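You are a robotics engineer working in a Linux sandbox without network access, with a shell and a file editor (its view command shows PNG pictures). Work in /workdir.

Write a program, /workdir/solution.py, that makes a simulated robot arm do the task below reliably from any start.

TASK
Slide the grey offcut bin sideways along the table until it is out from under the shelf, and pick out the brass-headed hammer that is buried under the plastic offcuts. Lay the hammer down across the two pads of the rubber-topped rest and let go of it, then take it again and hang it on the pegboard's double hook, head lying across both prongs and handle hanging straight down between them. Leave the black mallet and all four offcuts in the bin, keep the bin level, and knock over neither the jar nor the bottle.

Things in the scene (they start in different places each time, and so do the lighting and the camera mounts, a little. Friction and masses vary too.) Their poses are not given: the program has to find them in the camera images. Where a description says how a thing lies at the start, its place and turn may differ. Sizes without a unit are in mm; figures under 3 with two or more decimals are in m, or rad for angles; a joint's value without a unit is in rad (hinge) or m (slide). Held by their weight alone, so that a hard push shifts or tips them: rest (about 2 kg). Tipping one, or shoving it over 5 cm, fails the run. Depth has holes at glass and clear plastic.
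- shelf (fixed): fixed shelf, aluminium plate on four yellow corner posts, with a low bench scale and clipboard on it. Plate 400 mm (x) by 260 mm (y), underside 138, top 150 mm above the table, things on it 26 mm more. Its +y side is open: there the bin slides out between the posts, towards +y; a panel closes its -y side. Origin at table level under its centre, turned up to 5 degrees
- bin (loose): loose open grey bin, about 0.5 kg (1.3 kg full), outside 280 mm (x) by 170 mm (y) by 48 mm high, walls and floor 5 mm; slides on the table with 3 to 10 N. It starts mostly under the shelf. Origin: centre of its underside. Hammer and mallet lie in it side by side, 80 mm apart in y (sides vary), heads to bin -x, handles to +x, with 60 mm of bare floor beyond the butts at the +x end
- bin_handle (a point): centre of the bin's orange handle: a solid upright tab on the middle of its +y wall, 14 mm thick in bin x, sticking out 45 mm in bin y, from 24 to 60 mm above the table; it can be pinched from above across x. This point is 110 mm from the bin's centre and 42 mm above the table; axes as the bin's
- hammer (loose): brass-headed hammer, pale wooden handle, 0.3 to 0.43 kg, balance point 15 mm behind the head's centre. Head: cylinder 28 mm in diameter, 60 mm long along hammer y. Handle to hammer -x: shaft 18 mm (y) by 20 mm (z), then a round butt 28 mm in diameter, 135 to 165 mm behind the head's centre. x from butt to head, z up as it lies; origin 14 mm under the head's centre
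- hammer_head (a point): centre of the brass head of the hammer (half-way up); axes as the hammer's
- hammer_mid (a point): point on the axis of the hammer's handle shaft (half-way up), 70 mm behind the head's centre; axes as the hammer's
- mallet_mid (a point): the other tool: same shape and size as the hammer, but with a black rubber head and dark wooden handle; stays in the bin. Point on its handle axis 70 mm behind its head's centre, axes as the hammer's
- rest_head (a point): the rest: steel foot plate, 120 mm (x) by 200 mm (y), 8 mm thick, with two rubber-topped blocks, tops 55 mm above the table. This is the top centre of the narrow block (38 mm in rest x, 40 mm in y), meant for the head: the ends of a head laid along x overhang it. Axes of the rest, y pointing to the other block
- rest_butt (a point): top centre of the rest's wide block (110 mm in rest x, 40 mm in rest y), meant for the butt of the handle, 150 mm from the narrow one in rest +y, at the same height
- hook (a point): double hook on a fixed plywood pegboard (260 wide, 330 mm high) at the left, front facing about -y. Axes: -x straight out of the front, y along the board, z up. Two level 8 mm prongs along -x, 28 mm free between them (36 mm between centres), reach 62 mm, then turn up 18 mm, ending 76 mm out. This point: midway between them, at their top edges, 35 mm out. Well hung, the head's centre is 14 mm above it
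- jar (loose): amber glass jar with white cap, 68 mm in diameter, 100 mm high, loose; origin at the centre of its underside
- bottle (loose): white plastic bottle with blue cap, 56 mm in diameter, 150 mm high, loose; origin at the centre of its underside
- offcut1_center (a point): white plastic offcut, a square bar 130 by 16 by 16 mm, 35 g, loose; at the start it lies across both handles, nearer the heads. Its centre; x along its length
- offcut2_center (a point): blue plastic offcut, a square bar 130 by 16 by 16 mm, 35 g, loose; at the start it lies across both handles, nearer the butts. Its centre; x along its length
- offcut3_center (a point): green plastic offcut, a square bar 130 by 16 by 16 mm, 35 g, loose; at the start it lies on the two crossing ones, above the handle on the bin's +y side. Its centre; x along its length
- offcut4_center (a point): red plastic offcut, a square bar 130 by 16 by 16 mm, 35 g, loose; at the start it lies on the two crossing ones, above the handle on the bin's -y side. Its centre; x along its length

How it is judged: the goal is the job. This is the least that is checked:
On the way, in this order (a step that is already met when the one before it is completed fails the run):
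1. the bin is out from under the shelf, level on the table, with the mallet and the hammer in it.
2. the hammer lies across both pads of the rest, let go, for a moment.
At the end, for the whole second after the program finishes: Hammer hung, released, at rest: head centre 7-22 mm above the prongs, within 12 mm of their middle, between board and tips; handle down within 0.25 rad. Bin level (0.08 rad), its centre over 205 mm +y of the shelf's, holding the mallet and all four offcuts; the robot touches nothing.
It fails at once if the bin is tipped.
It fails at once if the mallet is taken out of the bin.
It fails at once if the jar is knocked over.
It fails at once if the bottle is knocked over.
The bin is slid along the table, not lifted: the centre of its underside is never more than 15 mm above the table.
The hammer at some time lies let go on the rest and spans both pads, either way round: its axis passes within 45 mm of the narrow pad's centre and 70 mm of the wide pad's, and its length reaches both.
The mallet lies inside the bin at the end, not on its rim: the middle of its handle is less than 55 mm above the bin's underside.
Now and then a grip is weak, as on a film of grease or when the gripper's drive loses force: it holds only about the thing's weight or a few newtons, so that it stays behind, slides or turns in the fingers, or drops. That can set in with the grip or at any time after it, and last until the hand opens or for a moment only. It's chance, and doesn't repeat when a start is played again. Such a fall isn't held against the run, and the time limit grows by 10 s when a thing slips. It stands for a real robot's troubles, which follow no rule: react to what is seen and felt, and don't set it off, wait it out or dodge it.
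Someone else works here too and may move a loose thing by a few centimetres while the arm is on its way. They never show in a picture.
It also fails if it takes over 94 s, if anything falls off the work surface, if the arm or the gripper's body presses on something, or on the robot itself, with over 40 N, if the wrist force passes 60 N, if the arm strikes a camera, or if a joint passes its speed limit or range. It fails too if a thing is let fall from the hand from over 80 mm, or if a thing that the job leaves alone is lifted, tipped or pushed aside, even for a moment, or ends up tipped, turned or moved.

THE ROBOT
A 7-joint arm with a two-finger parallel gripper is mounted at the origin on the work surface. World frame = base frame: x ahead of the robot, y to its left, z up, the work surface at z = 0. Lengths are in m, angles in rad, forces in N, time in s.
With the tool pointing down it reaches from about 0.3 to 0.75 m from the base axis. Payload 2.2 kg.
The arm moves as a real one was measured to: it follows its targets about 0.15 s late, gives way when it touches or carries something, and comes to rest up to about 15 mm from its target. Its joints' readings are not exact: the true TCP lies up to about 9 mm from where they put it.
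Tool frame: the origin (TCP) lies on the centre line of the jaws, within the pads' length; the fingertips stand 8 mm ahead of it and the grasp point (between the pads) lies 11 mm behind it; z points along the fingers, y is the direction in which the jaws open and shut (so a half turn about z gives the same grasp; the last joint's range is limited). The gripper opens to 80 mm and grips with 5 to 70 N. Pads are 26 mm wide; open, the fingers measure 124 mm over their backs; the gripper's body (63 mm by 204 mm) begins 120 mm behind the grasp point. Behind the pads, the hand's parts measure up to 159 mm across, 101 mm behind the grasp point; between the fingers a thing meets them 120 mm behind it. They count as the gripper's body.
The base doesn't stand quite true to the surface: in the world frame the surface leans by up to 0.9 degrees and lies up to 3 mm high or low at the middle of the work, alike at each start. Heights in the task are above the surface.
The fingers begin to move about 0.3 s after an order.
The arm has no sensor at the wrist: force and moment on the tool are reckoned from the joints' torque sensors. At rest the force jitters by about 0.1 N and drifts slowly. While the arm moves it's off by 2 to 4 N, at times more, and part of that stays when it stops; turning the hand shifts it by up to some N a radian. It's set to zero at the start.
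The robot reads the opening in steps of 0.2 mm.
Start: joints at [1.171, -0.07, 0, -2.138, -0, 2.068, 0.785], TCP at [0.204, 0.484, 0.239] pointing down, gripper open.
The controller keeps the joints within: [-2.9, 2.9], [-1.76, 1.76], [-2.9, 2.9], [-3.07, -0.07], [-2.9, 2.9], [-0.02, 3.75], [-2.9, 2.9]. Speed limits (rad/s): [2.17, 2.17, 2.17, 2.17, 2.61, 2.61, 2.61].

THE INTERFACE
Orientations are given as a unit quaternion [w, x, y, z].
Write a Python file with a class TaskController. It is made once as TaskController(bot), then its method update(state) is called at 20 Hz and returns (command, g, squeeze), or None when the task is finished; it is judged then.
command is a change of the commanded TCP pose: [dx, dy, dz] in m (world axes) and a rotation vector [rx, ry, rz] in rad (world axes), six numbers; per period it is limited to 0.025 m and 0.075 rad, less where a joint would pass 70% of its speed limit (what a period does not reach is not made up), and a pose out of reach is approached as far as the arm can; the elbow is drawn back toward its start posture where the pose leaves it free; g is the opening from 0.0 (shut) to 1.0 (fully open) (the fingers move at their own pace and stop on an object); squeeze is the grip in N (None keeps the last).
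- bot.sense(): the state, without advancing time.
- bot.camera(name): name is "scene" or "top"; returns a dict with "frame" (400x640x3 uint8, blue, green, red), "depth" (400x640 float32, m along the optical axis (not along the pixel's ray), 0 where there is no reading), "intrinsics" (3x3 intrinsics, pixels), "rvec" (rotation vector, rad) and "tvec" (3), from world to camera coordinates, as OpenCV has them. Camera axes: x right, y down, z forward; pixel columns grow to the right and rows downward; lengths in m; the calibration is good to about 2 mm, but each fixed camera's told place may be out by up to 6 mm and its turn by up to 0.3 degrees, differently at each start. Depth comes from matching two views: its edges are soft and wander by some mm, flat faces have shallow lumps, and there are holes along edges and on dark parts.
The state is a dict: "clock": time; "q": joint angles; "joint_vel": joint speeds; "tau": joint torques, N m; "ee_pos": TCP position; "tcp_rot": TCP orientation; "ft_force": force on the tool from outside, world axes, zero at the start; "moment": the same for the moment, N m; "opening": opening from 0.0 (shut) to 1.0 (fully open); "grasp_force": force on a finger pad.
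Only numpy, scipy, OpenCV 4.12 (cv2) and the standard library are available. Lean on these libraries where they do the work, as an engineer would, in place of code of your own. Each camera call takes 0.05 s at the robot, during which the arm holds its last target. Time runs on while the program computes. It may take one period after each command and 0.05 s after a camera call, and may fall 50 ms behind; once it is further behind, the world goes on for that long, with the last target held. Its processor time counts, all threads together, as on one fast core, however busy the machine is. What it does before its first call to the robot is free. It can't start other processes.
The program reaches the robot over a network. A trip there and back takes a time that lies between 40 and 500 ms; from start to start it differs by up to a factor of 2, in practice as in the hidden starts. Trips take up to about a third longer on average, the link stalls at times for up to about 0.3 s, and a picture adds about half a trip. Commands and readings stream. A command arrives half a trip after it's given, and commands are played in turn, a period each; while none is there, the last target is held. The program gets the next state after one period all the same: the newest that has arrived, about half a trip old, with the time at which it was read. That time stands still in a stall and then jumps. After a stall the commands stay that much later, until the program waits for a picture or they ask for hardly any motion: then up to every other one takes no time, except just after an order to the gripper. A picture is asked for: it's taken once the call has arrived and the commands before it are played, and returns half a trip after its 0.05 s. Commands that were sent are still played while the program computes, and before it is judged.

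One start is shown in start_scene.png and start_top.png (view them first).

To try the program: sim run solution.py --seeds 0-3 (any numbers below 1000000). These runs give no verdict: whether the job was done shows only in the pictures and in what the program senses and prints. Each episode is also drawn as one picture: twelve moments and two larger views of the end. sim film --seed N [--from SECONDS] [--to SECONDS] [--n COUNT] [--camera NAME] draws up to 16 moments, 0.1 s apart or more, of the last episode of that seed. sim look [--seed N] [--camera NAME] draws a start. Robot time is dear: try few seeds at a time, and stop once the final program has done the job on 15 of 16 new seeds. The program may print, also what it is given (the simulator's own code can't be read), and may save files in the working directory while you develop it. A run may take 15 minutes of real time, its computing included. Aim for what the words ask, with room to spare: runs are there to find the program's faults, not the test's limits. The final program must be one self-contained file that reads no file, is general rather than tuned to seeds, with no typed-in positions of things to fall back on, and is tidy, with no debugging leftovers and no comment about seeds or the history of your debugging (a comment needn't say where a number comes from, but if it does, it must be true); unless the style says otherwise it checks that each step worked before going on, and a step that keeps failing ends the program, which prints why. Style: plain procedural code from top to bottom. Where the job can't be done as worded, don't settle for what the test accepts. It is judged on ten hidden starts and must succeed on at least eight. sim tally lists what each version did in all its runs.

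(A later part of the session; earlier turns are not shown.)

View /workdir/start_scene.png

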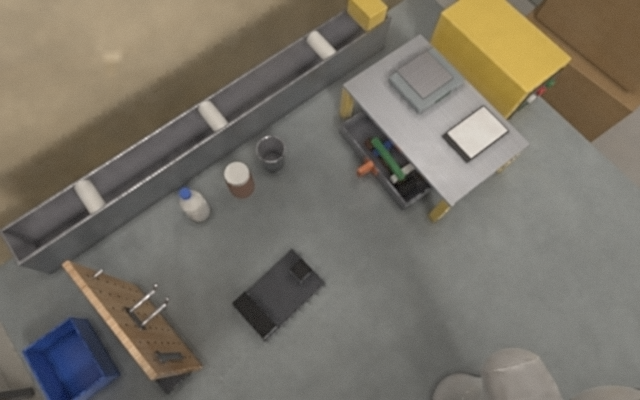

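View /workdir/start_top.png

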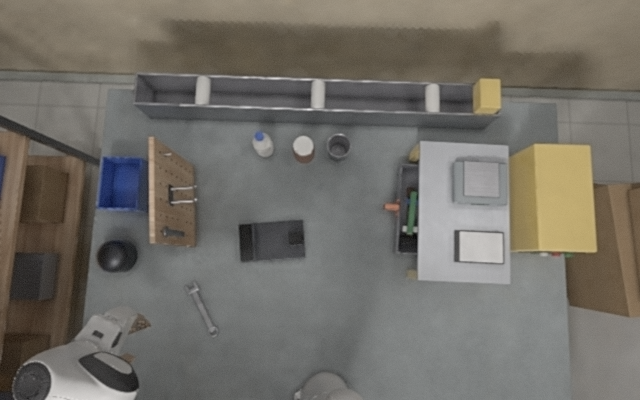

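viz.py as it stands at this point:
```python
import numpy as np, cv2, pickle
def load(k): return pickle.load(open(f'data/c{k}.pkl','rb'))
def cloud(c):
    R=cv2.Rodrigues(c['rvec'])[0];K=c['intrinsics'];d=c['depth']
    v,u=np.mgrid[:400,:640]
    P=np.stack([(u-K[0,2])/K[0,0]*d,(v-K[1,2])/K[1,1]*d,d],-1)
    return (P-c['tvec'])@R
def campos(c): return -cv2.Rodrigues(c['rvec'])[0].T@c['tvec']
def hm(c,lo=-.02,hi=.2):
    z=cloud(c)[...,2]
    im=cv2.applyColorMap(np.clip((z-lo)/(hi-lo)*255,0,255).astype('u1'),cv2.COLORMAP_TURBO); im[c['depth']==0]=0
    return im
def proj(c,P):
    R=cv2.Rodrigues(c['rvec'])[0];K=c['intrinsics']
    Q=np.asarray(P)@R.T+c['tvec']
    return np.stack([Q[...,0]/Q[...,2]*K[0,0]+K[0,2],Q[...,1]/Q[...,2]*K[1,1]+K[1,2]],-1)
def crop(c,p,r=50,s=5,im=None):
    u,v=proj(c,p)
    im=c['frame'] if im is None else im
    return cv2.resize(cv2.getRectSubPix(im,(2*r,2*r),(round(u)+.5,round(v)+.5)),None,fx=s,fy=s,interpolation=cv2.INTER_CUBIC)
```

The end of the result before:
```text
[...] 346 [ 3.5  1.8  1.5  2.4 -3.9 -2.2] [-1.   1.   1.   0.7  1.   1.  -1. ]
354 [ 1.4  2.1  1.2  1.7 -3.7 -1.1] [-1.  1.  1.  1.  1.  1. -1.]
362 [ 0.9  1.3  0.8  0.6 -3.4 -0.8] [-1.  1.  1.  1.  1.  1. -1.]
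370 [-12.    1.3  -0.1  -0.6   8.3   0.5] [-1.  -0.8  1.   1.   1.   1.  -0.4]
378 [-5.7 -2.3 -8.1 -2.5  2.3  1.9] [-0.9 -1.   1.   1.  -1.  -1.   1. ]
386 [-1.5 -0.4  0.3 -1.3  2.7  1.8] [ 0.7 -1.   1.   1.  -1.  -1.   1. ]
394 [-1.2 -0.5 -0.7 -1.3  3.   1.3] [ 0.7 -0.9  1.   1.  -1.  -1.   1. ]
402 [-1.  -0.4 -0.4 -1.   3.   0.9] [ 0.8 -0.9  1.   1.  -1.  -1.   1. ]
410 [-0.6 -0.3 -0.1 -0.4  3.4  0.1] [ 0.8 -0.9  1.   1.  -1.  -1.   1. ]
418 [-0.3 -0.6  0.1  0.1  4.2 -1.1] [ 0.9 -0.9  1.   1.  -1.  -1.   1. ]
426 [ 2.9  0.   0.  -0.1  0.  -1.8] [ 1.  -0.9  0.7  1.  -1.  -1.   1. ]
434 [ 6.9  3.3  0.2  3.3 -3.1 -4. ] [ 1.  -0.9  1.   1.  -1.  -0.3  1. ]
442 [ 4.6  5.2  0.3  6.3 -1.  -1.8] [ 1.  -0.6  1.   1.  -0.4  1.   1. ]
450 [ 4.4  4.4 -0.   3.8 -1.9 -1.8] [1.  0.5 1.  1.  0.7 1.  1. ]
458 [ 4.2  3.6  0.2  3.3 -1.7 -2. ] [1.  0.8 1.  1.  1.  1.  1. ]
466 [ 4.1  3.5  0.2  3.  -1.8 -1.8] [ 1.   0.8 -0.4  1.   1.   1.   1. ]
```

```bash
cd /workdir; cat > p0_base.py <<'E'
"""Slide the bin out, uncover the hammer, lay it on the rest, then hang it on the hook.

Planning is done in the table frame: the top camera's world frame, levelled so
that the table is z = 0. A hand pose is [x, y, z, yaw, lean about x, lean about y];
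at yaw 0 the jaws close along y. A flat pose is [x, y, yaw]. A footprint is a list
of rectangles (centre x, centre y, size x, size y). Lengths are in m.
"""
from types import SimpleNamespace

import cv2
import numpy as np
from scipy.optimize import least_squares
from scipy.spatial.transform import Rotation

PERIOD = 0.05
STROKE = 0.080
UP = np.array([0.0, 0.0, 1.0])
QUARTER = np.pi / 2

SHELF = [(0, 0, 0.400, 0.260)]
REST_BLOCKS = [(0, 0, 0.038, 0.040), (0, 0.150, 0.110, 0.040)]
REST_FOOT = [(0, 0.075, 0.120, 0.200)]
REST_TOP = 0.055
BIN = [(0, 0, 0.280, 0.170)]
BIN_FLOOR, BIN_RIM = 0.005, 0.048
TAB_OUT, TAB_HEIGHT = 0.110, 0.042
HEAD = [(0, 0, 0.028, 0.060)]
HANDLE = [(-0.075, 0, 0.122, 0.018), (-0.150, 0, 0.030, 0.028)]
HEAD_RADIUS = 0.014
BAR_LENGTH, BAR_SIDE = 0.130, 0.016

robot = SimpleNamespace()


class Failure(Exception):
    """The job cannot go on; the message says why."""


# ---------------------------------------------------------------- geometry

def heading(yaw):
    return np.array([np.cos(yaw), np.sin(yaw)])


def wrap(angle, period=2 * np.pi):
    return (angle + period / 2) % period - period / 2


def to_local(flat, xy):
    c, s = heading(flat[2])
    return (np.asarray(xy)[..., :2] - flat[:2]) @ np.array([[c, -s], [s, c]])


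def to_table(flat, xy):
    c, s = heading(flat[2])
    return np.asarray(xy) @ np.array([[c, s], [-s, c]]) + flat[:2]


def distance_to(footprint, flat, xy):
    """Signed distance of points from a footprint lying at a flat pose."""
    local = to_local(flat, xy)
    distances = []
    for cx, cy, sx, sy in footprint:
        dx, dy = abs(local[..., 0] - cx) - sx / 2, abs(local[..., 1] - cy) - sy / 2
        distances.append(np.hypot(np.maximum(dx, 0), np.maximum(dy, 0)) + np.minimum(np.maximum(dx, dy), 0))
    return np.min(distances, axis=0)


def hand_pose(xy, z, yaw, lean=(0.0, 0.0)):
    return np.array([xy[0], xy[1], z, yaw, lean[0], lean[1]])


def at_height(pose, z):
    return np.r_[pose[:2], z, pose[3:]]


def shifted(pose, shift):
    return np.r_[pose[:3] + shift, pose[3:]]


def orientation(pose):
    return Rotation.from_rotvec([pose[4], pose[5], 0]) * Rotation.from_euler("xz", [np.pi, pose[3]])


# ------------------------------------------------------------------ motion

def tcp():
    """Measured position and orientation of the TCP in the table frame."""
    position = robot.level.inv().apply(robot.state["ee_pos"]) + robot.offset
    return position, robot.level.inv() * Rotation.from_quat(robot.state["tcp_rot"], scalar_first=True)


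def gap():
    return robot.state["opening"] * STROKE


def start_arm(level, height):
    """Take over from the start pose. `level` and `height` place the table in the base frame."""
    robot.level, robot.offset = level, -height * UP
    position, turn = tcp()
    x_axis = turn.apply([1, 0, 0])
    robot.goal = hand_pose(position, position[2], np.arctan2(x_axis[1], x_axis[0]))
    robot.sent = (position - robot.offset, turn)
    robot.trail = [np.r_[position - robot.offset, robot.goal[3:]]] * 6
    robot.trim = np.zeros(6)
    robot.jaws, robot.squeeze = STROKE, 30.0


def step(pose, free=(1, 1, 1)):
    """Command one period. An integral trim takes out friction and sag on the `free` axes."""
    robot.goal = pose
    robot.trail = robot.trail[1:] + [shifted(pose, -robot.offset)]
    due, motion = np.mean(robot.trail[:3], axis=0), robot.trail[3] - robot.trail[0]
    position, turn = tcp()
    miss = due[:3] - (position - robot.offset)
    miss -= motion[:3] * (miss @ motion[:3]) / (motion[:3] @ motion[:3] + 0.002 ** 2)
    twist = (orientation(due) * turn.inv()).as_rotvec() / (1 + (np.linalg.norm(motion[3:]) / 0.03) ** 2)
    robot.trim[:3] = np.clip(robot.trim[:3] + 0.16 * miss * free, -0.025, 0.025)
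    robot.trim[3:] = np.clip(robot.trim[3:] + 0.10 * twist * min(free), -0.15, 0.15)

    shift = robot.trail[-1][:3] + robot.trim[:3] - robot.sent[0]
    spin = (Rotation.from_rotvec(robot.trim[3:]) * orientation(pose) * robot.sent[1].inv()).as_rotvec()
    shift /= max(1, np.linalg.norm(shift) / 0.0245)
    spin /= max(1, np.linalg.norm(spin) / 0.074)
    robot.sent = (robot.sent[0] + shift, Rotation.from_rotvec(spin) * robot.sent[1])
    yield np.r_[robot.level.apply(shift), robot.level.apply(spin)], robot.jaws / STROKE, robot.squeeze


def path(waypoints, speed):
    """Poses, one per period, from the present goal through the waypoints, corners rounded."""
    corners = np.array([robot.goal, *waypoints])
    legs = np.diff(corners, axis=0)
    times = np.maximum(np.linalg.norm(legs[:, :3], axis=1) / speed, np.linalg.norm(legs[:, 3:], axis=1) / 1.35)
    times = np.r_[0, np.cumsum(times + 1e-6)]
    ticks = np.arange(-3, np.ceil(times[-1] / PERIOD) + 5) * PERIOD
    return np.column_stack([np.convolve(np.interp(ticks, times, c), np.ones(5) / 5, "valid") for c in corners.T])


def move(*waypoints, speed=0.35, until=None, free=(1, 1, 1)):
    """Follow a path. Returns False if the `until` test cut it short."""
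    for pose in path(waypoints, speed):
        yield from step(pose, free)
        if until and until():
            return False
    return True


def pause(seconds, free=(1, 1, 1)):
    for _ in range(round(seconds / PERIOD)):
        yield from step(robot.goal, free)


def settle(tolerance=0.002, longest=1.0):
    for _ in range(round(longest / PERIOD)):
        yield from step(robot.goal)
        if np.linalg.norm(tcp()[0] - robot.goal[:3]) < tolerance:
            return


def force_change(limit, direction=None):
    """A test for `move`: has the force on the hand changed by `limit` (along `direction`) since now?"""
    before = robot.state["ft_force"].copy()

    def test():
        change = robot.state["ft_force"] - before
        return (np.linalg.norm(change) if direction is None else change @ direction) > limit
    return test


def close_jaws(squeeze):
    """Close until the fingers have stopped; returns the width they hold."""
    robot.jaws, robot.squeeze = 0.0, squeeze
    widths = [gap()]
    for _ in range(40):
        yield from step(robot.goal, free=(0, 0, 0))
        widths.append(gap())
        if len(widths) > 8 and widths[-1] < widths[0] - 0.002 and widths[-3] - widths[-1] < 0.0005:
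            break
    return gap()


def open_jaws(width):
    """Open to `width`, waiting until the fingers are clear of what they held."""
    clear = min(gap() + 0.006, width - 0.002)
    robot.jaws = width
    for _ in range(30):
        yield from step(robot.goal, free=(0, 0, 0))
        if gap() > clear:
            return
    raise Failure("the gripper does not open")


# ------------------------------------------------------------------ cameras

def make_view(picture, mount):
    """A picture with its pixels' rays and points; `mount` takes its world frame to the table frame."""
    turn = mount[0] @ cv2.Rodrigues(picture["rvec"])[0].T
    eye = mount[1] - turn @ picture["tvec"]
    depth, lens = picture["depth"], picture["intrinsics"]
    rows, columns = np.indices(depth.shape, np.float32)
    rays = cv2.transform(cv2.merge([columns, rows, np.ones_like(rows)]), turn @ np.linalg.inv(lens))
    points = rays * np.where(depth > 0, depth, np.nan)[..., None] + eye.astype(np.float32)
    hue, saturation, value = cv2.split(cv2.cvtColor(picture["frame"].astype(np.float32), cv2.COLOR_BGR2HSV))
    return SimpleNamespace(bgr=picture["frame"], hue=wrap(hue + 120, 360) - 120 + 360 * (wrap(hue + 120, 360) < 60),
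                           saturation=saturation, value=value,
                           rays=rays, points=points, z=points[..., 2], eye=eye, projection=lens @ turn.T)


def look(name):
    return make_view(robot.bot.camera(name), robot.mounts[name])


def on_plane(view, mask, z):
    """Where the masked pixels' rays meet a height: sharper in x and y than the depth is."""
    rays = view.rays[mask]
    return view.eye[:2] + rays[:, :2] * ((z - view.eye[2]) / rays[:, 2])[:, None]


def sample(view, image, points):
    """The values of one of a view's images where a 2-D array of points appears in it."""
    pixels = ((points - view.eye) @ view.projection.T).astype(np.float32)
    return cv2.remap(image, pixels[..., :2] / pixels[..., 2:], None, cv2.INTER_LINEAR)


def table_plane(picture):
    """The table's lean, and its height at the base, in a picture's world frame."""
    points = make_view(picture, (np.eye(3), np.zeros(3))).points[::3, ::3].reshape(-1, 3).astype(float)
    reach = np.hypot(points[:, 0], points[:, 1])
    points = points[(abs(points[:, 2]) < 0.03) & (reach > 0.25) & (reach < 0.8) & (points[:, 0] > 0.15)]
    for _ in range(4):
        terms = np.c_[points[:, :2], np.ones(len(points))]
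        plane = np.linalg.lstsq(terms, points[:, 2], rcond=None)[0]
        error = points[:, 2] - terms @ plane
        points = points[abs(error) < 2.3 * error.std()]
    return np.array([plane[1], -plane[0], 0]), plane[2]


def search_footprint(footprint, xy, inside, yaws, cell=0.005, border=0.015):
    """The flat pose at which a footprint best covers the `inside` points and misses the others."""
    radius = max(np.hypot(abs(cx) + sx / 2, abs(cy) + sy / 2) for cx, cy, sx, sy in footprint) + border
    half = int(radius / cell) + 1
    low, high = xy[inside].min(axis=0) - 2 * radius, xy[inside].max(axis=0) + 2 * radius
    edges = [np.arange(a, b + cell, cell) for a, b in zip(low, high)]
    votes = np.histogram2d(*xy.T, edges, weights=np.where(inside, 1.0, -1.0))[0]
    votes = np.sign(votes).astype(np.float32)
    grid = np.moveaxis(np.mgrid[-half:half + 1, -half:half + 1], 0, -1) * cell
    best_score, best = -np.inf, None
    for yaw in yaws:
        distance = distance_to(footprint, np.array([0, 0, yaw]), grid)
        kernel = np.where(distance < 0, 1, np.where(distance < border, -0.5, 0)).astype(np.float32)
        _, score, _, (j, i) = cv2.minMaxLoc(cv2.matchTemplate(votes, kernel, cv2.TM_CCORR))
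        if score > best_score:
            best_score, best = score, np.r_[low + (np.array([i, j]) + half + 0.5) * cell, yaw]
    return best


def refine_footprint(footprint, xy, inside, flat):
    """Polish a flat pose. Also returns the share of points within the footprint that agree."""
    near = abs(distance_to(footprint, flat, xy)) < 0.018
    edge, label = xy[near], inside[near]
    if label.sum() < 10:
        return flat, 0.0
    flat = least_squares(lambda f: 0.5 - 0.5 * np.tanh(distance_to(footprint, f, edge) / 0.004) - label,
                         flat, x_scale=[0.01, 0.01, 0.1], max_nfev=15, ftol=1e-4).x
    within = inside[distance_to(footprint, flat, xy) < -0.003]
    return flat, within.sum() / (len(within) + 10)


def find_raised(name, footprint, views, low, high, yaws, near=None):
    """Find a footprint whose top lies between two heights."""
    points = np.vstack([view.points[(view.z > -0.02) & (view.z < high)] for view in views])
    if near is None:
        points = points[np.hypot(points[:, 0], points[:, 1]) < 0.95]
    else:
        points = points[distance_to(footprint, near, points) < 0.07]
    inside = points[:, 2] > low
    if inside.sum() > 50:
        flat = search_footprint(footprint, points[:, :2], inside, yaws)
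        flat, agreement = refine_footprint(footprint, points[:, :2], inside, flat)
        if agreement > 0.6:
            return flat
    raise Failure(f"cannot find the {name}")


def find_shelf(view):
    return find_raised("shelf", SHELF, [view], 0.130, 0.185, np.radians(np.arange(-6, 7, 3)))


def find_rest(views, near=None):
    yaws = np.radians(np.arange(-20, 21, 5)) + (0 if near is None else near[2])
    return find_raised("rest", REST_BLOCKS, views, 0.036, 0.066, yaws, near)
E
sed -i 's/hue=wrap(hue + 120, 360) - 120 + 360 \* (wrap(hue + 120, 360) < 60),/hue=(hue + 60) % 360 - 60,/' p0_base.py
cat > t3.py <<'E'
from viz import load
from p0_base import *
import time
for k in range(6):
  for n in ('top','scene'):
    c=load(k)[n][0];t=time.process_time()
    lean,h=table_plane(c);R=Rotation.from_rotvec(-lean).as_matrix()
    v=make_view(c,(R,-h*UP));t1=time.process_time()
    s=find_shelf(v);t2=time.process_time();r=find_rest([v]);t3=time.process_time()
    m=(v.hue>5)&(v.hue<24)&(v.saturation>.42)&(v.value>90)&~(v.z>.08)
    xy=on_plane(v,m,.042);l=to_local(s,xy);l=l[(abs(l[:,0])<.1)&(l[:,1]>.15)&(l[:,1]<.27)]
    print(k,n,lean.round(4),round(h,4),s.round(4),r.round(4),'%.3f %.3f %.3f'%(t1-t,t2-t1,t3-t2),len(l),np.median(l[:,0]).round(4),np.percentile(l[:,1],98).round(4))
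E
OMP_NUM_THREADS=1 OPENBLAS_NUM_THREADS=1 python3 t3.py
```

```text
0 top [ 0.0001 -0.0102  0.    ] -0.0166 [ 0.5747 -0.2673  0.0773] [ 0.5488  0.1741 -0.0996] 0.041 0.074 0.065 2 0.0021 0.1779
0 scene [-0.0026 -0.0141  0.    ] -0.0147 [ 0.5814 -0.2786  0.0583] [ 0.555   0.1647 -0.123 ] 0.036 0.067 0.041 164 -0.0128 0.2135
numpy/_core/fromnumeric.py:3860: RuntimeWarning: Mean of empty slice.
  return _methods._mean(a, axis=axis, dtype=dtype,
numpy/_core/_methods.py:144: RuntimeWarning: invalid value encountered in scalar divide
  ret = ret.dtype.type(ret / rcount)
Traceback (most recent call last):
  File "/workdir/t3.py", line 12, in <module>
    print(k,n,lean.round(4),round(h,4),s.round(4),r.round(4),'%.3f %.3f %.3f'%(t1-t,t2-t1,t3-t2),len(l),np.median(l[:,0]).round(4),np.percentile(l[:,1],98).round(4))
                                                                                                                                   ~~~~~~~~~~~~~^^^^^^^^^^^
IndexError: index -1 is out of bounds for axis 0 with size 0
```

```bash
cd /workdir; cat > t3.py <<'E'
from viz import load
from p0_base import *
for k in range(6):
  for n in ('top','scene'):
    c=load(k)[n][0]
    lean,h=table_plane(c);R=Rotation.from_rotvec(-lean).as_matrix()
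    v=make_view(c,(R,-h*UP))
    s=find_shelf(v);r=find_rest([v])
    m=(v.hue>-5)&(v.hue<30)&(v.saturation>.28)&(v.value>70)&~(v.z>.08)
    xy=on_plane(v,m,.042);l=to_local(s,xy);q=(abs(l[:,0])<.1)&(l[:,1]>.155)&(l[:,1]<.27);l=l[q]
    t=abs(v.z)<.005
    print(k,n,lean.round(4),round(h,4),s.round(4),r.round(4),len(l),np.median(l[:,0]).round(4),np.percentile(l[:,1],98).round(4),[np.percentile(a[m][q],[20,50,80]).round(2) for a in (v.hue,v.saturation,v.value)],np.median(v.bgr[t],0))
E
OMP_NUM_THREADS=1 OPENBLAS_NUM_THREADS=1 python3 t3.py
```

```text
0 top [ 0.0001 -0.0102  0.    ] -0.0166 [ 0.5747 -0.2673  0.0773] [ 0.5488  0.1741 -0.0996] 95 -0.0075 0.207 [array([16.87, 17.5 , 17.93]), array([0.31, 0.35, 0.37]), array([130.8, 160. , 186. ])] [131. 131. 133.]
0 scene [-0.0026 -0.0141  0.    ] -0.0147 [ 0.5814 -0.2786  0.0583] [ 0.555   0.1647 -0.123 ] 272 -0.0142 0.2166 [array([16.  , 17.45, 18.64]), array([0.36, 0.46, 0.53]), array([119., 143., 187.])] [126. 128. 135.]
1 top [-0.0037 -0.0115  0.    ] -0.0034 [ 0.4885 -0.3521 -0.084 ] [ 0.5418  0.0805 -0.001 ] 92 0.0113 0.2162 [array([19.15, 19.71, 20.  ]), array([0.31, 0.34, 0.37]), array([139.6, 171. , 188. ])] [125. 126. 124.]
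1 scene [-0.0024 -0.0083  0.    ] -0.008 [ 0.4808 -0.3583 -0.0858] [0.5345 0.0759 0.0097] 217 0.0067 0.2243 [array([19.25, 20.  , 20.49]), array([0.34, 0.42, 0.48]), array([131. , 144. , 169.8])] [106. 109. 108.]
2 top [-0.0044 -0.0144  0.    ] -0.0071 [ 0.5544 -0.3547 -0.0705] [ 0.4941  0.0803 -0.0207] 95 0.0055 0.2153 [array([18.18, 18.75, 19.13]), array([0.31, 0.36, 0.38]), array([122.8, 151. , 170. ])] [115. 115. 115.]
2 scene [-0.0003 -0.0134  0.    ] -0.0105 [ 0.5484 -0.3474 -0.0702] [ 0.4837  0.0822 -0.0345] 261 0.0013 0.2207 [array([19.  , 19.69, 20.47]), array([0.36, 0.46, 0.54]), array([115., 144., 181.])] [111. 115. 120.]
3 top [-0.008  -0.0113  0.    ] -0.0088 [ 0.4668 -0.3873  0.0124] [ 0.5884  0.142  -0.0558] 89 -0.0135 0.2063 [array([16.58, 17.42, 18.  ]), array([0.3 , 0.35, 0.38]), array([119. , 162. , 174.4])] [133. 131. 131.]
3 scene [-0.0076 -0.0134  0.    ] -0.0106 [ 0.4699 -0.3821  0.0055] [ 0.5891  0.1453 -0.0616] 243 -0.017 0.2133 [array([17.14, 18.39, 19.39]), array([0.36, 0.45, 0.52]), array([110. , 156. , 182.6])] [126. 128. 132.]
4 top [-0.0053 -0.0092  0.    ] -0.0146 [ 0.5347 -0.299  -0.0732] [ 0.4838  0.1128 -0.0048] 79 0.0078 0.2045 [array([15.  , 15.48, 15.93]), array([0.3 , 0.32, 0.34]), array([135.6, 183. , 196. ])] [140. 141. 139.]
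4 scene [-0.0044 -0.0085  0.    ] -0.005 [ 0.5396 -0.2987 -0.0688] [ 0.485   0.1119 -0.0086] 236 0.0021 0.2124 [array([15.  , 16.05, 16.47]), array([0.34, 0.43, 0.49]), array([113. , 146.5, 188. ])] [123. 127. 129.]
5 top [-0.0045 -0.0116  0.    ] -0.0124 [ 0.5192 -0.2985 -0.0413] [0.551  0.1709 0.0728] 90 -0.0131 0.2067 [array([15.  , 15.65, 16.1 ]), array([0.32, 0.36, 0.39]), array([129.6, 152.5, 169. ])] [116. 114. 114.]
5 scene [-0.0073 -0.0106  0.    ] -0.0091 [ 0.5257 -0.3014 -0.035 ] [0.55   0.1678 0.0777] 240 -0.0185 0.2152 [array([14.75, 16.  , 16.94]), array([0.36, 0.45, 0.53]), array([130. , 146. , 173.2])] [107. 108. 113.]
```

```bash
cd /workdir; python3 - <<'E'
s=open('p0_base.py').read()
s=s.replace("saturation=saturation, value=value,\n","saturation=saturation, value=value,\n                           warmth=cv2.transform(picture[\"frame\"].astype(np.float32), np.array([[-1.0, 0, 1]])),\n")
s=s.replace("BAR_LENGTH, BAR_SIDE = 0.130, 0.016\n","BAR_LENGTH, BAR_SIDE = 0.130, 0.016\nFINGER = [(0.008, 0.002), (-0.077, 0.036), (-0.112, 0.0395)]  # (tool z, thickness) along its back\nPAD_WIDTH = 0.026\n")
open('p0_base.py','w').write(s)
E
cat > p1_hand.py <<'E'


def sight_fingers(view):
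    """Where the fingers are seen, less where the joints put them; None if they are hidden."""
    position, turn = tcp()
    axes = turn.as_matrix()
    sight = (position - view.eye) @ axes
    sight /= sight[0]
    face = -np.sign((position - view.eye) @ axes[:, 0])
    cell, slack = 0.001, 20
    along, across = np.mgrid[-120:35, -105:106] * cell
    plane = position + across[..., None] * axes[:, 1] + along[..., None] * axes[:, 2]

    outline = np.zeros(along.shape, np.uint8)
    for side in (-1, 1):
        corners = np.array([(x, side * (gap() / 2 + t), z) for z, thickness in FINGER for t in (0, thickness)
                            for x in (-PAD_WIDTH / 2, PAD_WIDTH / 2)])
        cells = ((corners - corners[:, :1] * sight)[:, 1:] - [across[0, 0], along[0, 0]]) / cell
        cv2.fillConvexPoly(outline, cv2.convexHull(np.round(cells * 16).astype(np.int32)), 1, shift=4)

    height = face * (sample(view, view.points, plane) - position) @ axes[:, 0]
    hue, warmth = sample(view, view.hue, plane), sample(view, view.warmth, plane)
    on_finger = (cv2.erode(outline, np.ones((9, 9))) > 0) & (abs(height - 0.013) < 0.02) & (hue > 20) & (warmth > 12)
    if on_finger.sum() < 400:
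        return None
    background = np.median(warmth[(outline == 0) & (height < -0.03)])
    score = np.clip((warmth - background) / (np.percentile(warmth[on_finger], 40) - background), 0, 1) - 0.5
    score[(height > 0.026) | (abs(across) < gap() / 2 - 0.012)] = 0
    match = cv2.matchTemplate(np.pad(score.astype(np.float32), slack), outline.astype(np.float32), cv2.TM_CCORR)
    j, i = np.array(cv2.minMaxLoc(match)[3]) - slack
    core = cv2.erode(np.roll(outline, (i, j), axis=(0, 1)), np.ones((11, 11))) > 0
    core &= (abs(height - 0.013) < 0.02) & (score > 0) & (along > -0.085) & (along < -0.025)
    if core.sum() < 150 or max(abs(i), abs(j)) == slack:
        return None
    return axes @ (np.array([0, j, i]) * cell + sight * face * (np.median(height[core]) - PAD_WIDTH / 2))
E
cat > t4.py <<'E'
from viz import load,pickle
exec(open('p0_base.py').read()+open('p1_hand.py').read())
log,pics=pickle.load(open('ex1.pkl','rb'))
for p in pics[5:7]:
  for n in ('top','scene'):
    lean,h=table_plane(pics[0][n]);R=Rotation.from_rotvec(-lean).as_matrix()
    robot.state=p['st'];start_arm(Rotation.from_rotvec([-.005,-.011,0]),-.010)
    print(n,sight_fingers(make_view(p[n],(R,-h*UP))))
E
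python3 t4.py
cat > p2_bin.py <<'E'


def find_tab(view, near, yaw):
    """The centre of the bin's orange tab, searched for around a point."""
    orange = (view.hue > 8) & (view.hue < 26) & (view.saturation > 0.2) & (view.warmth > 18) & ~(view.z > 0.075)
    xy, warmth = on_plane(view, orange, TAB_HEIGHT), view.warmth[orange]
    frame = np.r_[near, yaw]
    local = to_local(frame, xy)
    close = (abs(local[:, 0]) < 0.08) & (local[:, 1] > -0.05) & (local[:, 1] < 0.08)
    if close.sum() < 30:
        raise Failure("cannot find the bin's tab")
    local = local[close & (warmth > 0.5 * np.percentile(warmth[close], 90))]
    tip = np.percentile(local[:, 1], 98)
    blade = local[local[:, 1] > tip - 0.033]
    return to_table(frame, [blade[:, 0].mean(), tip - 0.021])


def plan_slide(view, shelf, rest, start):
    """Two positions for the bin's centre that bring it out with most room to things around it."""
    things = view.points[(view.z > 0.018) & (view.z < 0.2)][::2, :2]
    local = to_local(shelf, things)
    things = things[(abs(local[:, 0]) < 0.3) & (local[:, 1] > 0.145) & (local[:, 1] < 0.52)]
    with_tab = BIN + [(0, TAB_OUT, 0.060, 0.050)]
    things = things[distance_to(with_tab, start, things) > 0.018]
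    foot = np.moveaxis(np.mgrid[-0.06:0.061:0.01, -0.025:0.176:0.02], 0, -1).reshape(-1, 2)
    posts = [(x, y) for x in (-0.172, 0.172) for y in (0.10, 0.13)]
    things = np.unique(np.round(to_local(shelf, things) / 0.005), axis=0) * 0.005
    low = np.vstack([to_local(shelf, to_table(rest, foot)), posts])

    xs, ys = np.arange(-0.07, 0.0701, 0.005), np.arange(0, 0.3101, 0.01)
    grid = np.stack(np.meshgrid(xs, ys, indexing="ij"), axis=-1)[:, :, None]
    room = distance_to(BIN, np.zeros(3), low - grid).min(axis=-1) + 0.005
    if len(things):
        room = np.minimum(room, distance_to(with_tab, np.zeros(3), things - grid).min(axis=-1))

    def room_along(a, b):
        line = np.linspace(a, b, 16)[2:]
        cells = np.round((line - [xs[0], ys[0]]) / [0.005, 0.01]).astype(int)
        return room[tuple(np.clip(cells, 0, np.array(room.shape) - 1).T)].min()

    origin = to_local(shelf, start[:2])
    best_score, best = -np.inf, None
    for via in ((x, max(y, origin[1])) for x in xs[8:21] for y in (0.15, 0.19, 0.23)):
        first = min(room_along(origin, via), 0.022)
        for end in ((x, y) for x in xs[::2] for y in ys[24:]):
            score = 0.12 * min(end[1], 0.29) - 0.04 * (abs(via[0] - origin[0]) + abs(end[0] - via[0]))
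            if score + first > best_score:
                clearance = min(first, room_along(via, end))
                if score + clearance > best_score:
                    best_score, best = score + clearance, (via, end, clearance)
    if best[2] < 0:
        raise Failure("there is no room to slide the bin out")
    print("plan", np.round(origin, 3), np.round(best[:2], 3), best[2])
    return to_table(shelf, best[:2])
E
cat > t3.py <<'E'
from viz import load
import time
exec(open('p0_base.py').read()+open('p2_bin.py').read())
for k in range(6):
    c=load(k)['top'][0]
    lean,h=table_plane(c);R=Rotation.from_rotvec(-lean).as_matrix()
    v=make_view(c,(R,-h*UP))
    s=find_shelf(v);r=find_rest([v])
    tab=find_tab(v,to_table(s,[0,.19]),s[2]);t=time.process_time()
    plan_slide(v,s,r,np.r_[to_table(np.r_[tab,s[2]],[0,-TAB_OUT]),s[2]]);print(tab,time.process_time()-t)
E
OMP_NUM_THREADS=1 OPENBLAS_NUM_THREADS=1 python3 t3.py
```

```text
top [-0.0024015   0.01377446 -0.01529813]
scene [-0.00068426  0.00916181 -0.01253315]
top None
scene [-0.00106267  0.0118057  -0.01730725]
plan [-0.008  0.079] [[-0.02  0.15]
 [-0.02  0.26]] 0.014999999999999958
[ 0.55231384 -0.07937867] 0.06318271000000003
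plan [0.01  0.089] [[ 0.02  0.15]
 [-0.07  0.3 ]] 0.015811388300841854
[ 0.51563538 -0.15513982] 0.07599277500000001
plan [0.006 0.088] [[-0.01  0.15]
 [-0.01  0.27]] 0.021213203435596358
[ 0.57425497 -0.1580427 ] 0.07576390099999997
plan [-0.013  0.078] [[-0.01  0.15]
 [-0.01  0.29]] 0.022
[ 0.45106233 -0.19907504] 0.020870492000000018
plan [0.006 0.078] [[-0.01  0.15]
 [-0.01  0.24]] 0.01802775637731999
[ 0.55440826 -0.11206135] 0.10662680700000005
plan [-0.014  0.079] [[-0.01  0.15]
 [-0.01  0.28]] 0.022
[ 0.51276667 -0.10929171] 0.038715673000000006
```

```bash
cd /workdir; cat > t4.py <<'E'
from viz import load,pickle
src=open('p1_hand.py').read().replace("    if core.sum() < 150","    DBG.append((score,np.roll(outline,(i,j),axis=(0,1)),sample(view,view.bgr,plane)));print(i,j,np.median(height[core]),sight)\n    if core.sum() < 150")
exec(open('p0_base.py').read()+src);DBG=[]
log,pics=pickle.load(open('ex1.pkl','rb'))
for p in pics[5:7]:
  for n in ('top','scene'):
    lean,h=table_plane(pics[0][n]);R=Rotation.from_rotvec(-lean).as_matrix()
    robot.state=p['st'];start_arm(Rotation.from_rotvec([-.005,-.011,0]),-.010)
    print(n,sight_fingers(make_view(p[n],(R,-h*UP))))
o=[]
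for s,t,b in DBG:
    a=np.repeat(((s+.5)*255).astype('u1')[...,None],3,2);e=(t-cv2.erode(t,np.ones((3,3))))>0;a[e]=(0,0,255);b[e]=(0,0,255);o.append(np.vstack([a,b]))
cv2.imwrite('a.png',cv2.resize(np.hstack(o),None,fx=2,fy=2))
E
python3 t4.py
```

View /workdir/a.png

```text
19 -2 0.011659850702326054 [ 1.         -0.1429814  -1.19587887]
top [-0.0024015   0.01377446 -0.01529813]
13 -1 0.01044025258650597 [ 1.         -0.30691269 -0.90871392]
scene [-0.00068426  0.00916181 -0.01253315]
20 2 0.014371060730902798 [ 1.         -0.16114878  1.65322769]
top None
16 2 0.009267724519027352 [ 1.         -0.39100919  1.24199506]
scene [-0.00106267  0.0118057  -0.01730725]
```

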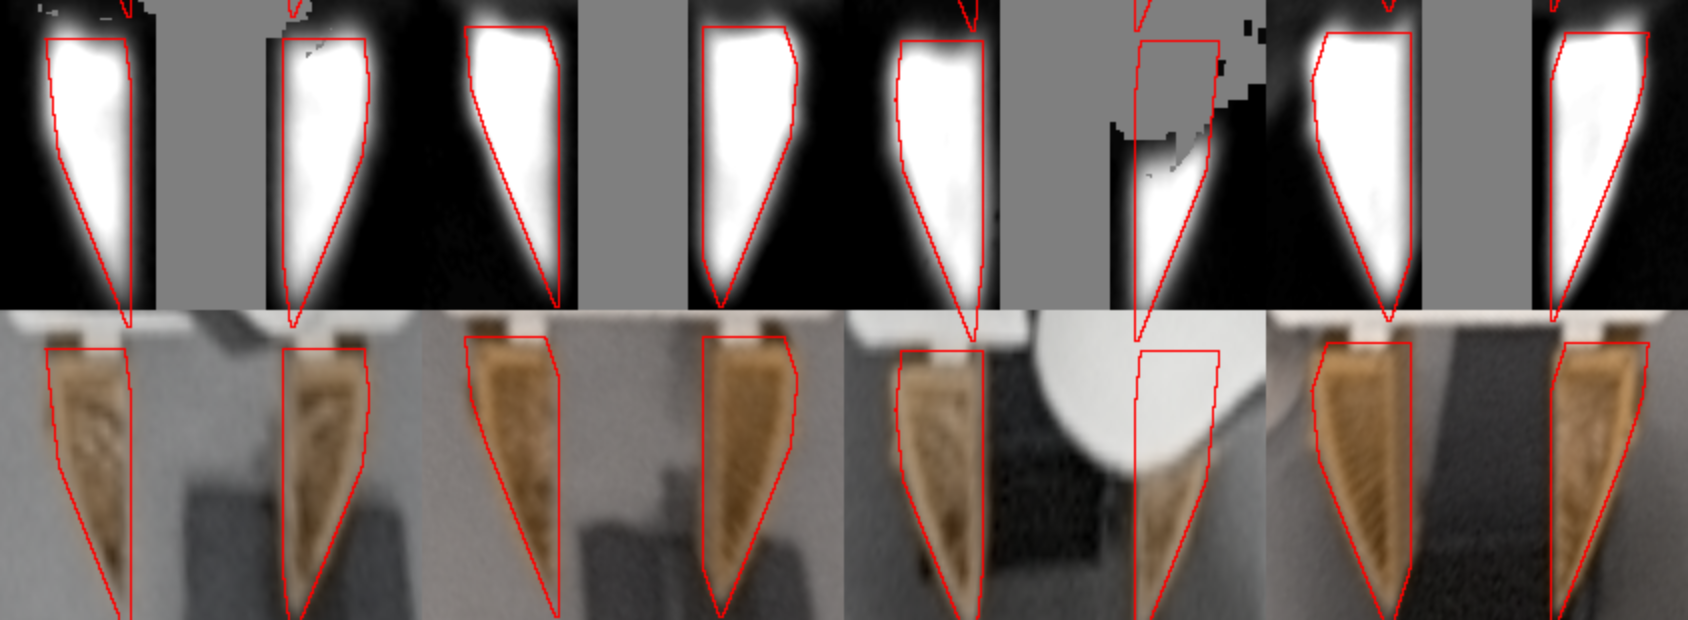

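```bash
cd /workdir; sed -i 's/np.percentile(warmth\[on_finger\], 40)/np.percentile(warmth[on_finger], 70)/; s/score\[(height > 0.026) | (abs(across) < gap() \/ 2 - 0.012)\] = 0/score[(height > 0.035) | (abs(across) < gap() \/ 2 - 0.012) | (along < -0.070)] = 0/; s/np.mgrid\[-120:35/np.mgrid[-110:55/' p1_hand.py; python3 t4.py
```

View /workdir/a.png

```text
17 -2 0.011170371470735296 [ 1.         -0.1429814  -1.19587887]
top [-0.00230119  0.01242158 -0.01466146]
12 -2 0.00997925450053316 [ 1.         -0.30691269 -0.90871392]
scene [-0.0015345   0.00841789 -0.01242881]
20 2 0.014478027946361485 [ 1.         -0.16114878  1.65322769]
top None
15 3 0.009082617522573668 [ 1.         -0.39100919  1.24199506]
scene [-0.00196661  0.01110804 -0.01687835]
```

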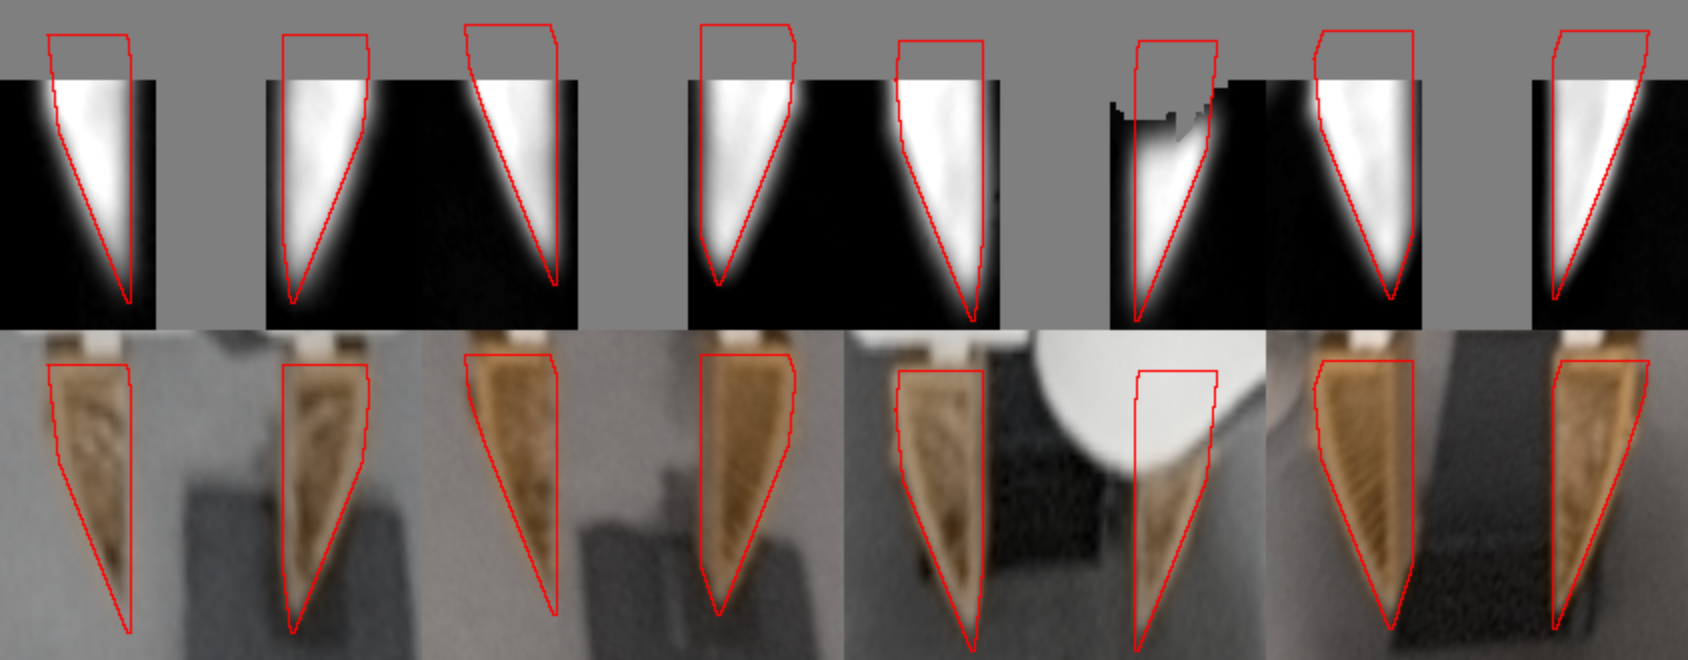

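```bash
cd /workdir; sed -i 's/FINGER = \[(0.008, 0.002), (-0.077, 0.036)/FINGER = [(0.008, 0.0045), (-0.077, 0.038)/' p0_base.py
cat > p9_ctl.py <<'E'


class TaskController:
    def __init__(self, bot):
        robot.bot = bot
        self.job = job()

    def update(self, state):
        robot.state = state
        try:
            return next(self.job, None)
        except Failure as reason:
            print(f"Stopped at {state['clock']:.1f} s: {reason}")
            return None
E
cat > dbg_tail.py <<'E'

import pickle, traceback, hashlib
LOG=[];PICS=[]
class _Bot:
    def __init__(s,b): s.b=b
    def sense(s): return s.b.sense()
    def camera(s,n):
        p=s.b.camera(n);PICS.append(dict(name=n,pic=p,st=robot.state,offset=getattr(robot,'offset',np.zeros(3)).copy(),goal=getattr(robot,'goal',None)));return p
_TC=TaskController
class TaskController(_TC):
    def __init__(s,bot): super().__init__(_Bot(bot))
    def update(s,st):
        try: r=super().update(st)
        except Exception: print(traceback.format_exc());r=None
        if hasattr(robot,'goal'): LOG.append((st,robot.goal.copy(),tcp()[0],robot.trim.copy(),robot.jaws))
        if r is None or st['clock']>110:
            tag='%04d'%(abs(PICS[0]['pic']['tvec'][0]*1e6)%1e4)
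            print('tag',tag,'end',st['clock'])
            pickle.dump(dict(log=LOG,pics=PICS,mounts=robot.mounts,level=robot.level),open('/workdir/runs/%s.pkl'%tag,'wb'))
            return None
        return r
E
mkdir -p runs
cat > ex2_job.py <<'E'
def job():
    pictures={n:robot.bot.camera(n) for n in ('top','scene')}
    planes={n:table_plane(p) for n,p in pictures.items()}
    robot.mounts={n:(Rotation.from_rotvec(-l).as_matrix(),-h*UP) for n,(l,h) in planes.items()}
    start_arm(Rotation.from_rotvec(np.mean([l for l,h in planes.values()],0)),np.mean([h for l,h in planes.values()]))
    top=make_view(pictures['top'],robot.mounts['top'])
    shelf=find_shelf(top);rest=find_rest([top]);tab=find_tab(top,to_table(shelf,[0,.19]),shelf[2])
    yaw=shelf[2]+QUARTER;ax=heading(shelf[2])
    yield from move(hand_pose([.3,.2],.24,1.3),hand_pose(tab+[0,.05],.12,yaw,-.65*ax),speed=.45)
    yield from settle()
    v=look('top');look('scene');d=sight_fingers(v);print('sight',d,robot.offset,robot.state['clock'])
    tab=find_tab(v,tab,shelf[2]);print(tab)
    robot.jaws=.05
    p=hand_pose(tab+[0,.07],.04,yaw)
    yield from move(p);yield from settle()
    yield from move(at_height(p,-.03),speed=.02,until=force_change(20,UP),free=(1,1,0))
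    yield from pause(.5,(0,0,0));print('touch',tcp()[0],robot.goal,robot.state['ft_force'],robot.state['clock'])
    yield from move(at_height(p,.09))
    if d is not None: robot.offset=robot.offset+d
    g=hand_pose(tab+heading(yaw)*.002,.042,yaw,-.12*ax)
    yield from move(at_height(g,.09));yield from move(g,speed=.1,until=force_change(12));yield from settle()
    w=yield from close_jaws(60);print('w',w,robot.state['clock'],robot.state['ft_force'])
    start=np.r_[tab-TAB_OUT*heading(yaw),shelf[2]]
    route=plan_slide(top,shelf,rest,start)
    yield from move(*[np.r_[r+g[:2]-start[:2],g[2:]] for r in route],speed=.15);yield from settle()
    print('pulled',gap(),robot.state['clock'],robot.state['ft_force'],route)
    look('top');look('scene')
    yield from open_jaws(.06)
    c=np.r_[route[1],shelf[2]]
    yield from move(at_height(robot.goal,.12),hand_pose([.52,c[1]+.19],.15,0,(0,-.65)));yield from settle()
    v=look('top');print('sight',sight_fingers(v),robot.state['clock'],robot.state['q']);v=look('scene')
    yield from move(hand_pose(rest[:2]-[0,.03],.125,QUARTER,(.785,0)));yield from settle()
    print('sight',sight_fingers(look('top')),sight_fingers(look('scene')))
E
cat p0_base.py p1_hand.py p2_bin.py ex2_job.py p9_ctl.py dbg_tail.py > ex2.py; sim run ex2.py --seeds 0-2
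```

```text
seed 0: ran (22.56 s, 0.07 s of it while the program computed)
  peaks (forces smoothed over 0.04 s; joint_speed as a share of its limit): {'wrist_N': 26.32, 'joint_speed': 0.71}
  printed:
    sight [-0.00255245  0.00353743 -0.00883307] [0.         0.         0.00571642] 3.0833
    [ 0.51573739 -0.15548938]
    touch [ 0.51623451 -0.08535716  0.00842902] [ 0.51573739 -0.08548938 -0.01299998  1.48902965  0.          0.        ] [-8.32099092  1.62470743 24.92411289] 8.3333
    w 0.01172670807453416 11.8333 [-2.07809849  0.23344615 -1.98358198]
    plan [0.01  0.089] [[ 0.    0.19]
     [-0.07  0.3 ]] 0.018000000000000006
    pulled 0.011527950310559008 14.5833 [-2.94405487  0.46627164 -9.02588546] [[ 0.50468586 -0.16328649]
     [ 0.44390404 -0.04793672]]
    sight [ 0.00829334 -0.00513261 -0.00246498] 18.025 [-0.86044057 -0.27080858  1.0328787  -2.69524433 -0.91808881  3.25044456
      1.96472842]
    sight [ 0.00952656 -0.00124221  0.00298028] [-0.00097885 -0.00630702  0.00600792]
    tag 8702 end 20.925
seed 1: ran (21.32 s, 0.06 s of it while the program computed)
  peaks (forces smoothed over 0.04 s; joint_speed as a share of its limit): {'wrist_N': 26.33, 'joint_speed': 0.72}
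  printed:
    sight None [0.         0.         0.01554677] 2.9583
    [ 0.55244203 -0.08183907]
    touch [ 0.5512161  -0.01158894  0.0173944 ] [ 0.55244203 -0.01183907 -0.00499999  1.6375987   0.          0.        ] [-8.448386    1.65995567 25.38163584] 7.7333
    w 0.011925465838509317 11.2333 [1.46609884 1.89077248 1.41577775]
    plan [-0.01   0.078] [[-0.03  0.23]
     [-0.06  0.29]] 0.009999999999999953
    pulled 0.01172670807453416 13.5333 [ 2.18340612  3.38394278 -6.51389609] [[ 0.52943373 -0.0415069 ]
     [ 0.49549548  0.01635669]]
    sight [-0.00686788  0.00713906 -0.00931593] 16.9583 [ 0.22081199 -0.04710278  0.11565064 -2.53573678 -1.56459139  2.93841101
      2.59586533]
    sight [-0.00328618  0.01458189 -0.0102215 ] [ 0.00189958  0.00877363 -0.01123313]
    tag 1355 end 19.7833
seed 2: ran (22.57 s)
  peaks (forces smoothed over 0.04 s; joint_speed as a share of its limit): {'wrist_N': 24.48, 'joint_speed': 0.71}; upsets: ['rest was moved 19 mm at 13.0 s']
  printed:
    sight [ 0.00067893  0.00319632 -0.01170054] [0.         0.         0.00874911] 3.125
    [ 0.57471886 -0.15810485]
    touch [ 0.57458996 -0.08775988  0.01000331] [ 0.57471886 -0.08810485 -0.01199999  1.49626977  0.          0.        ] [-6.94320996  1.01507365 23.86065596] 8.3417
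    w 0.01172670807453416 11.8917 [ 0.5654562  -0.87387861  0.82242201]
    plan [0.006 0.087] [[-0.015  0.15 ]
     [-0.02   0.3  ]] 0.019999999999999962
    pulled 0.011527950310559008 14.5417 [ 0.67398074  3.32626945 -0.54887718] [[ 0.55006955 -0.20375223]
     [ 0.55625206 -0.05379632]]
    sight [ 0.00947654 -0.00422261 -0.00100977] 18.0083 [-0.2489945  -0.16611557  0.38863183 -2.62543656 -1.54154162  3.09597459
      2.4773493 ]
    sight [0.00707367 0.00316552 0.00149282] [-5.29283467e-05  1.05551259e-02 -4.48579692e-03]
    tag 5398 end 20.925
seed 0 drawn, picture: /workdir/pics/film_10_0.png
seed 1 drawn, picture: /workdir/pics/film_10_1.png
seed 2 drawn, picture: /workdir/pics/film_10_2.png
3 run
```

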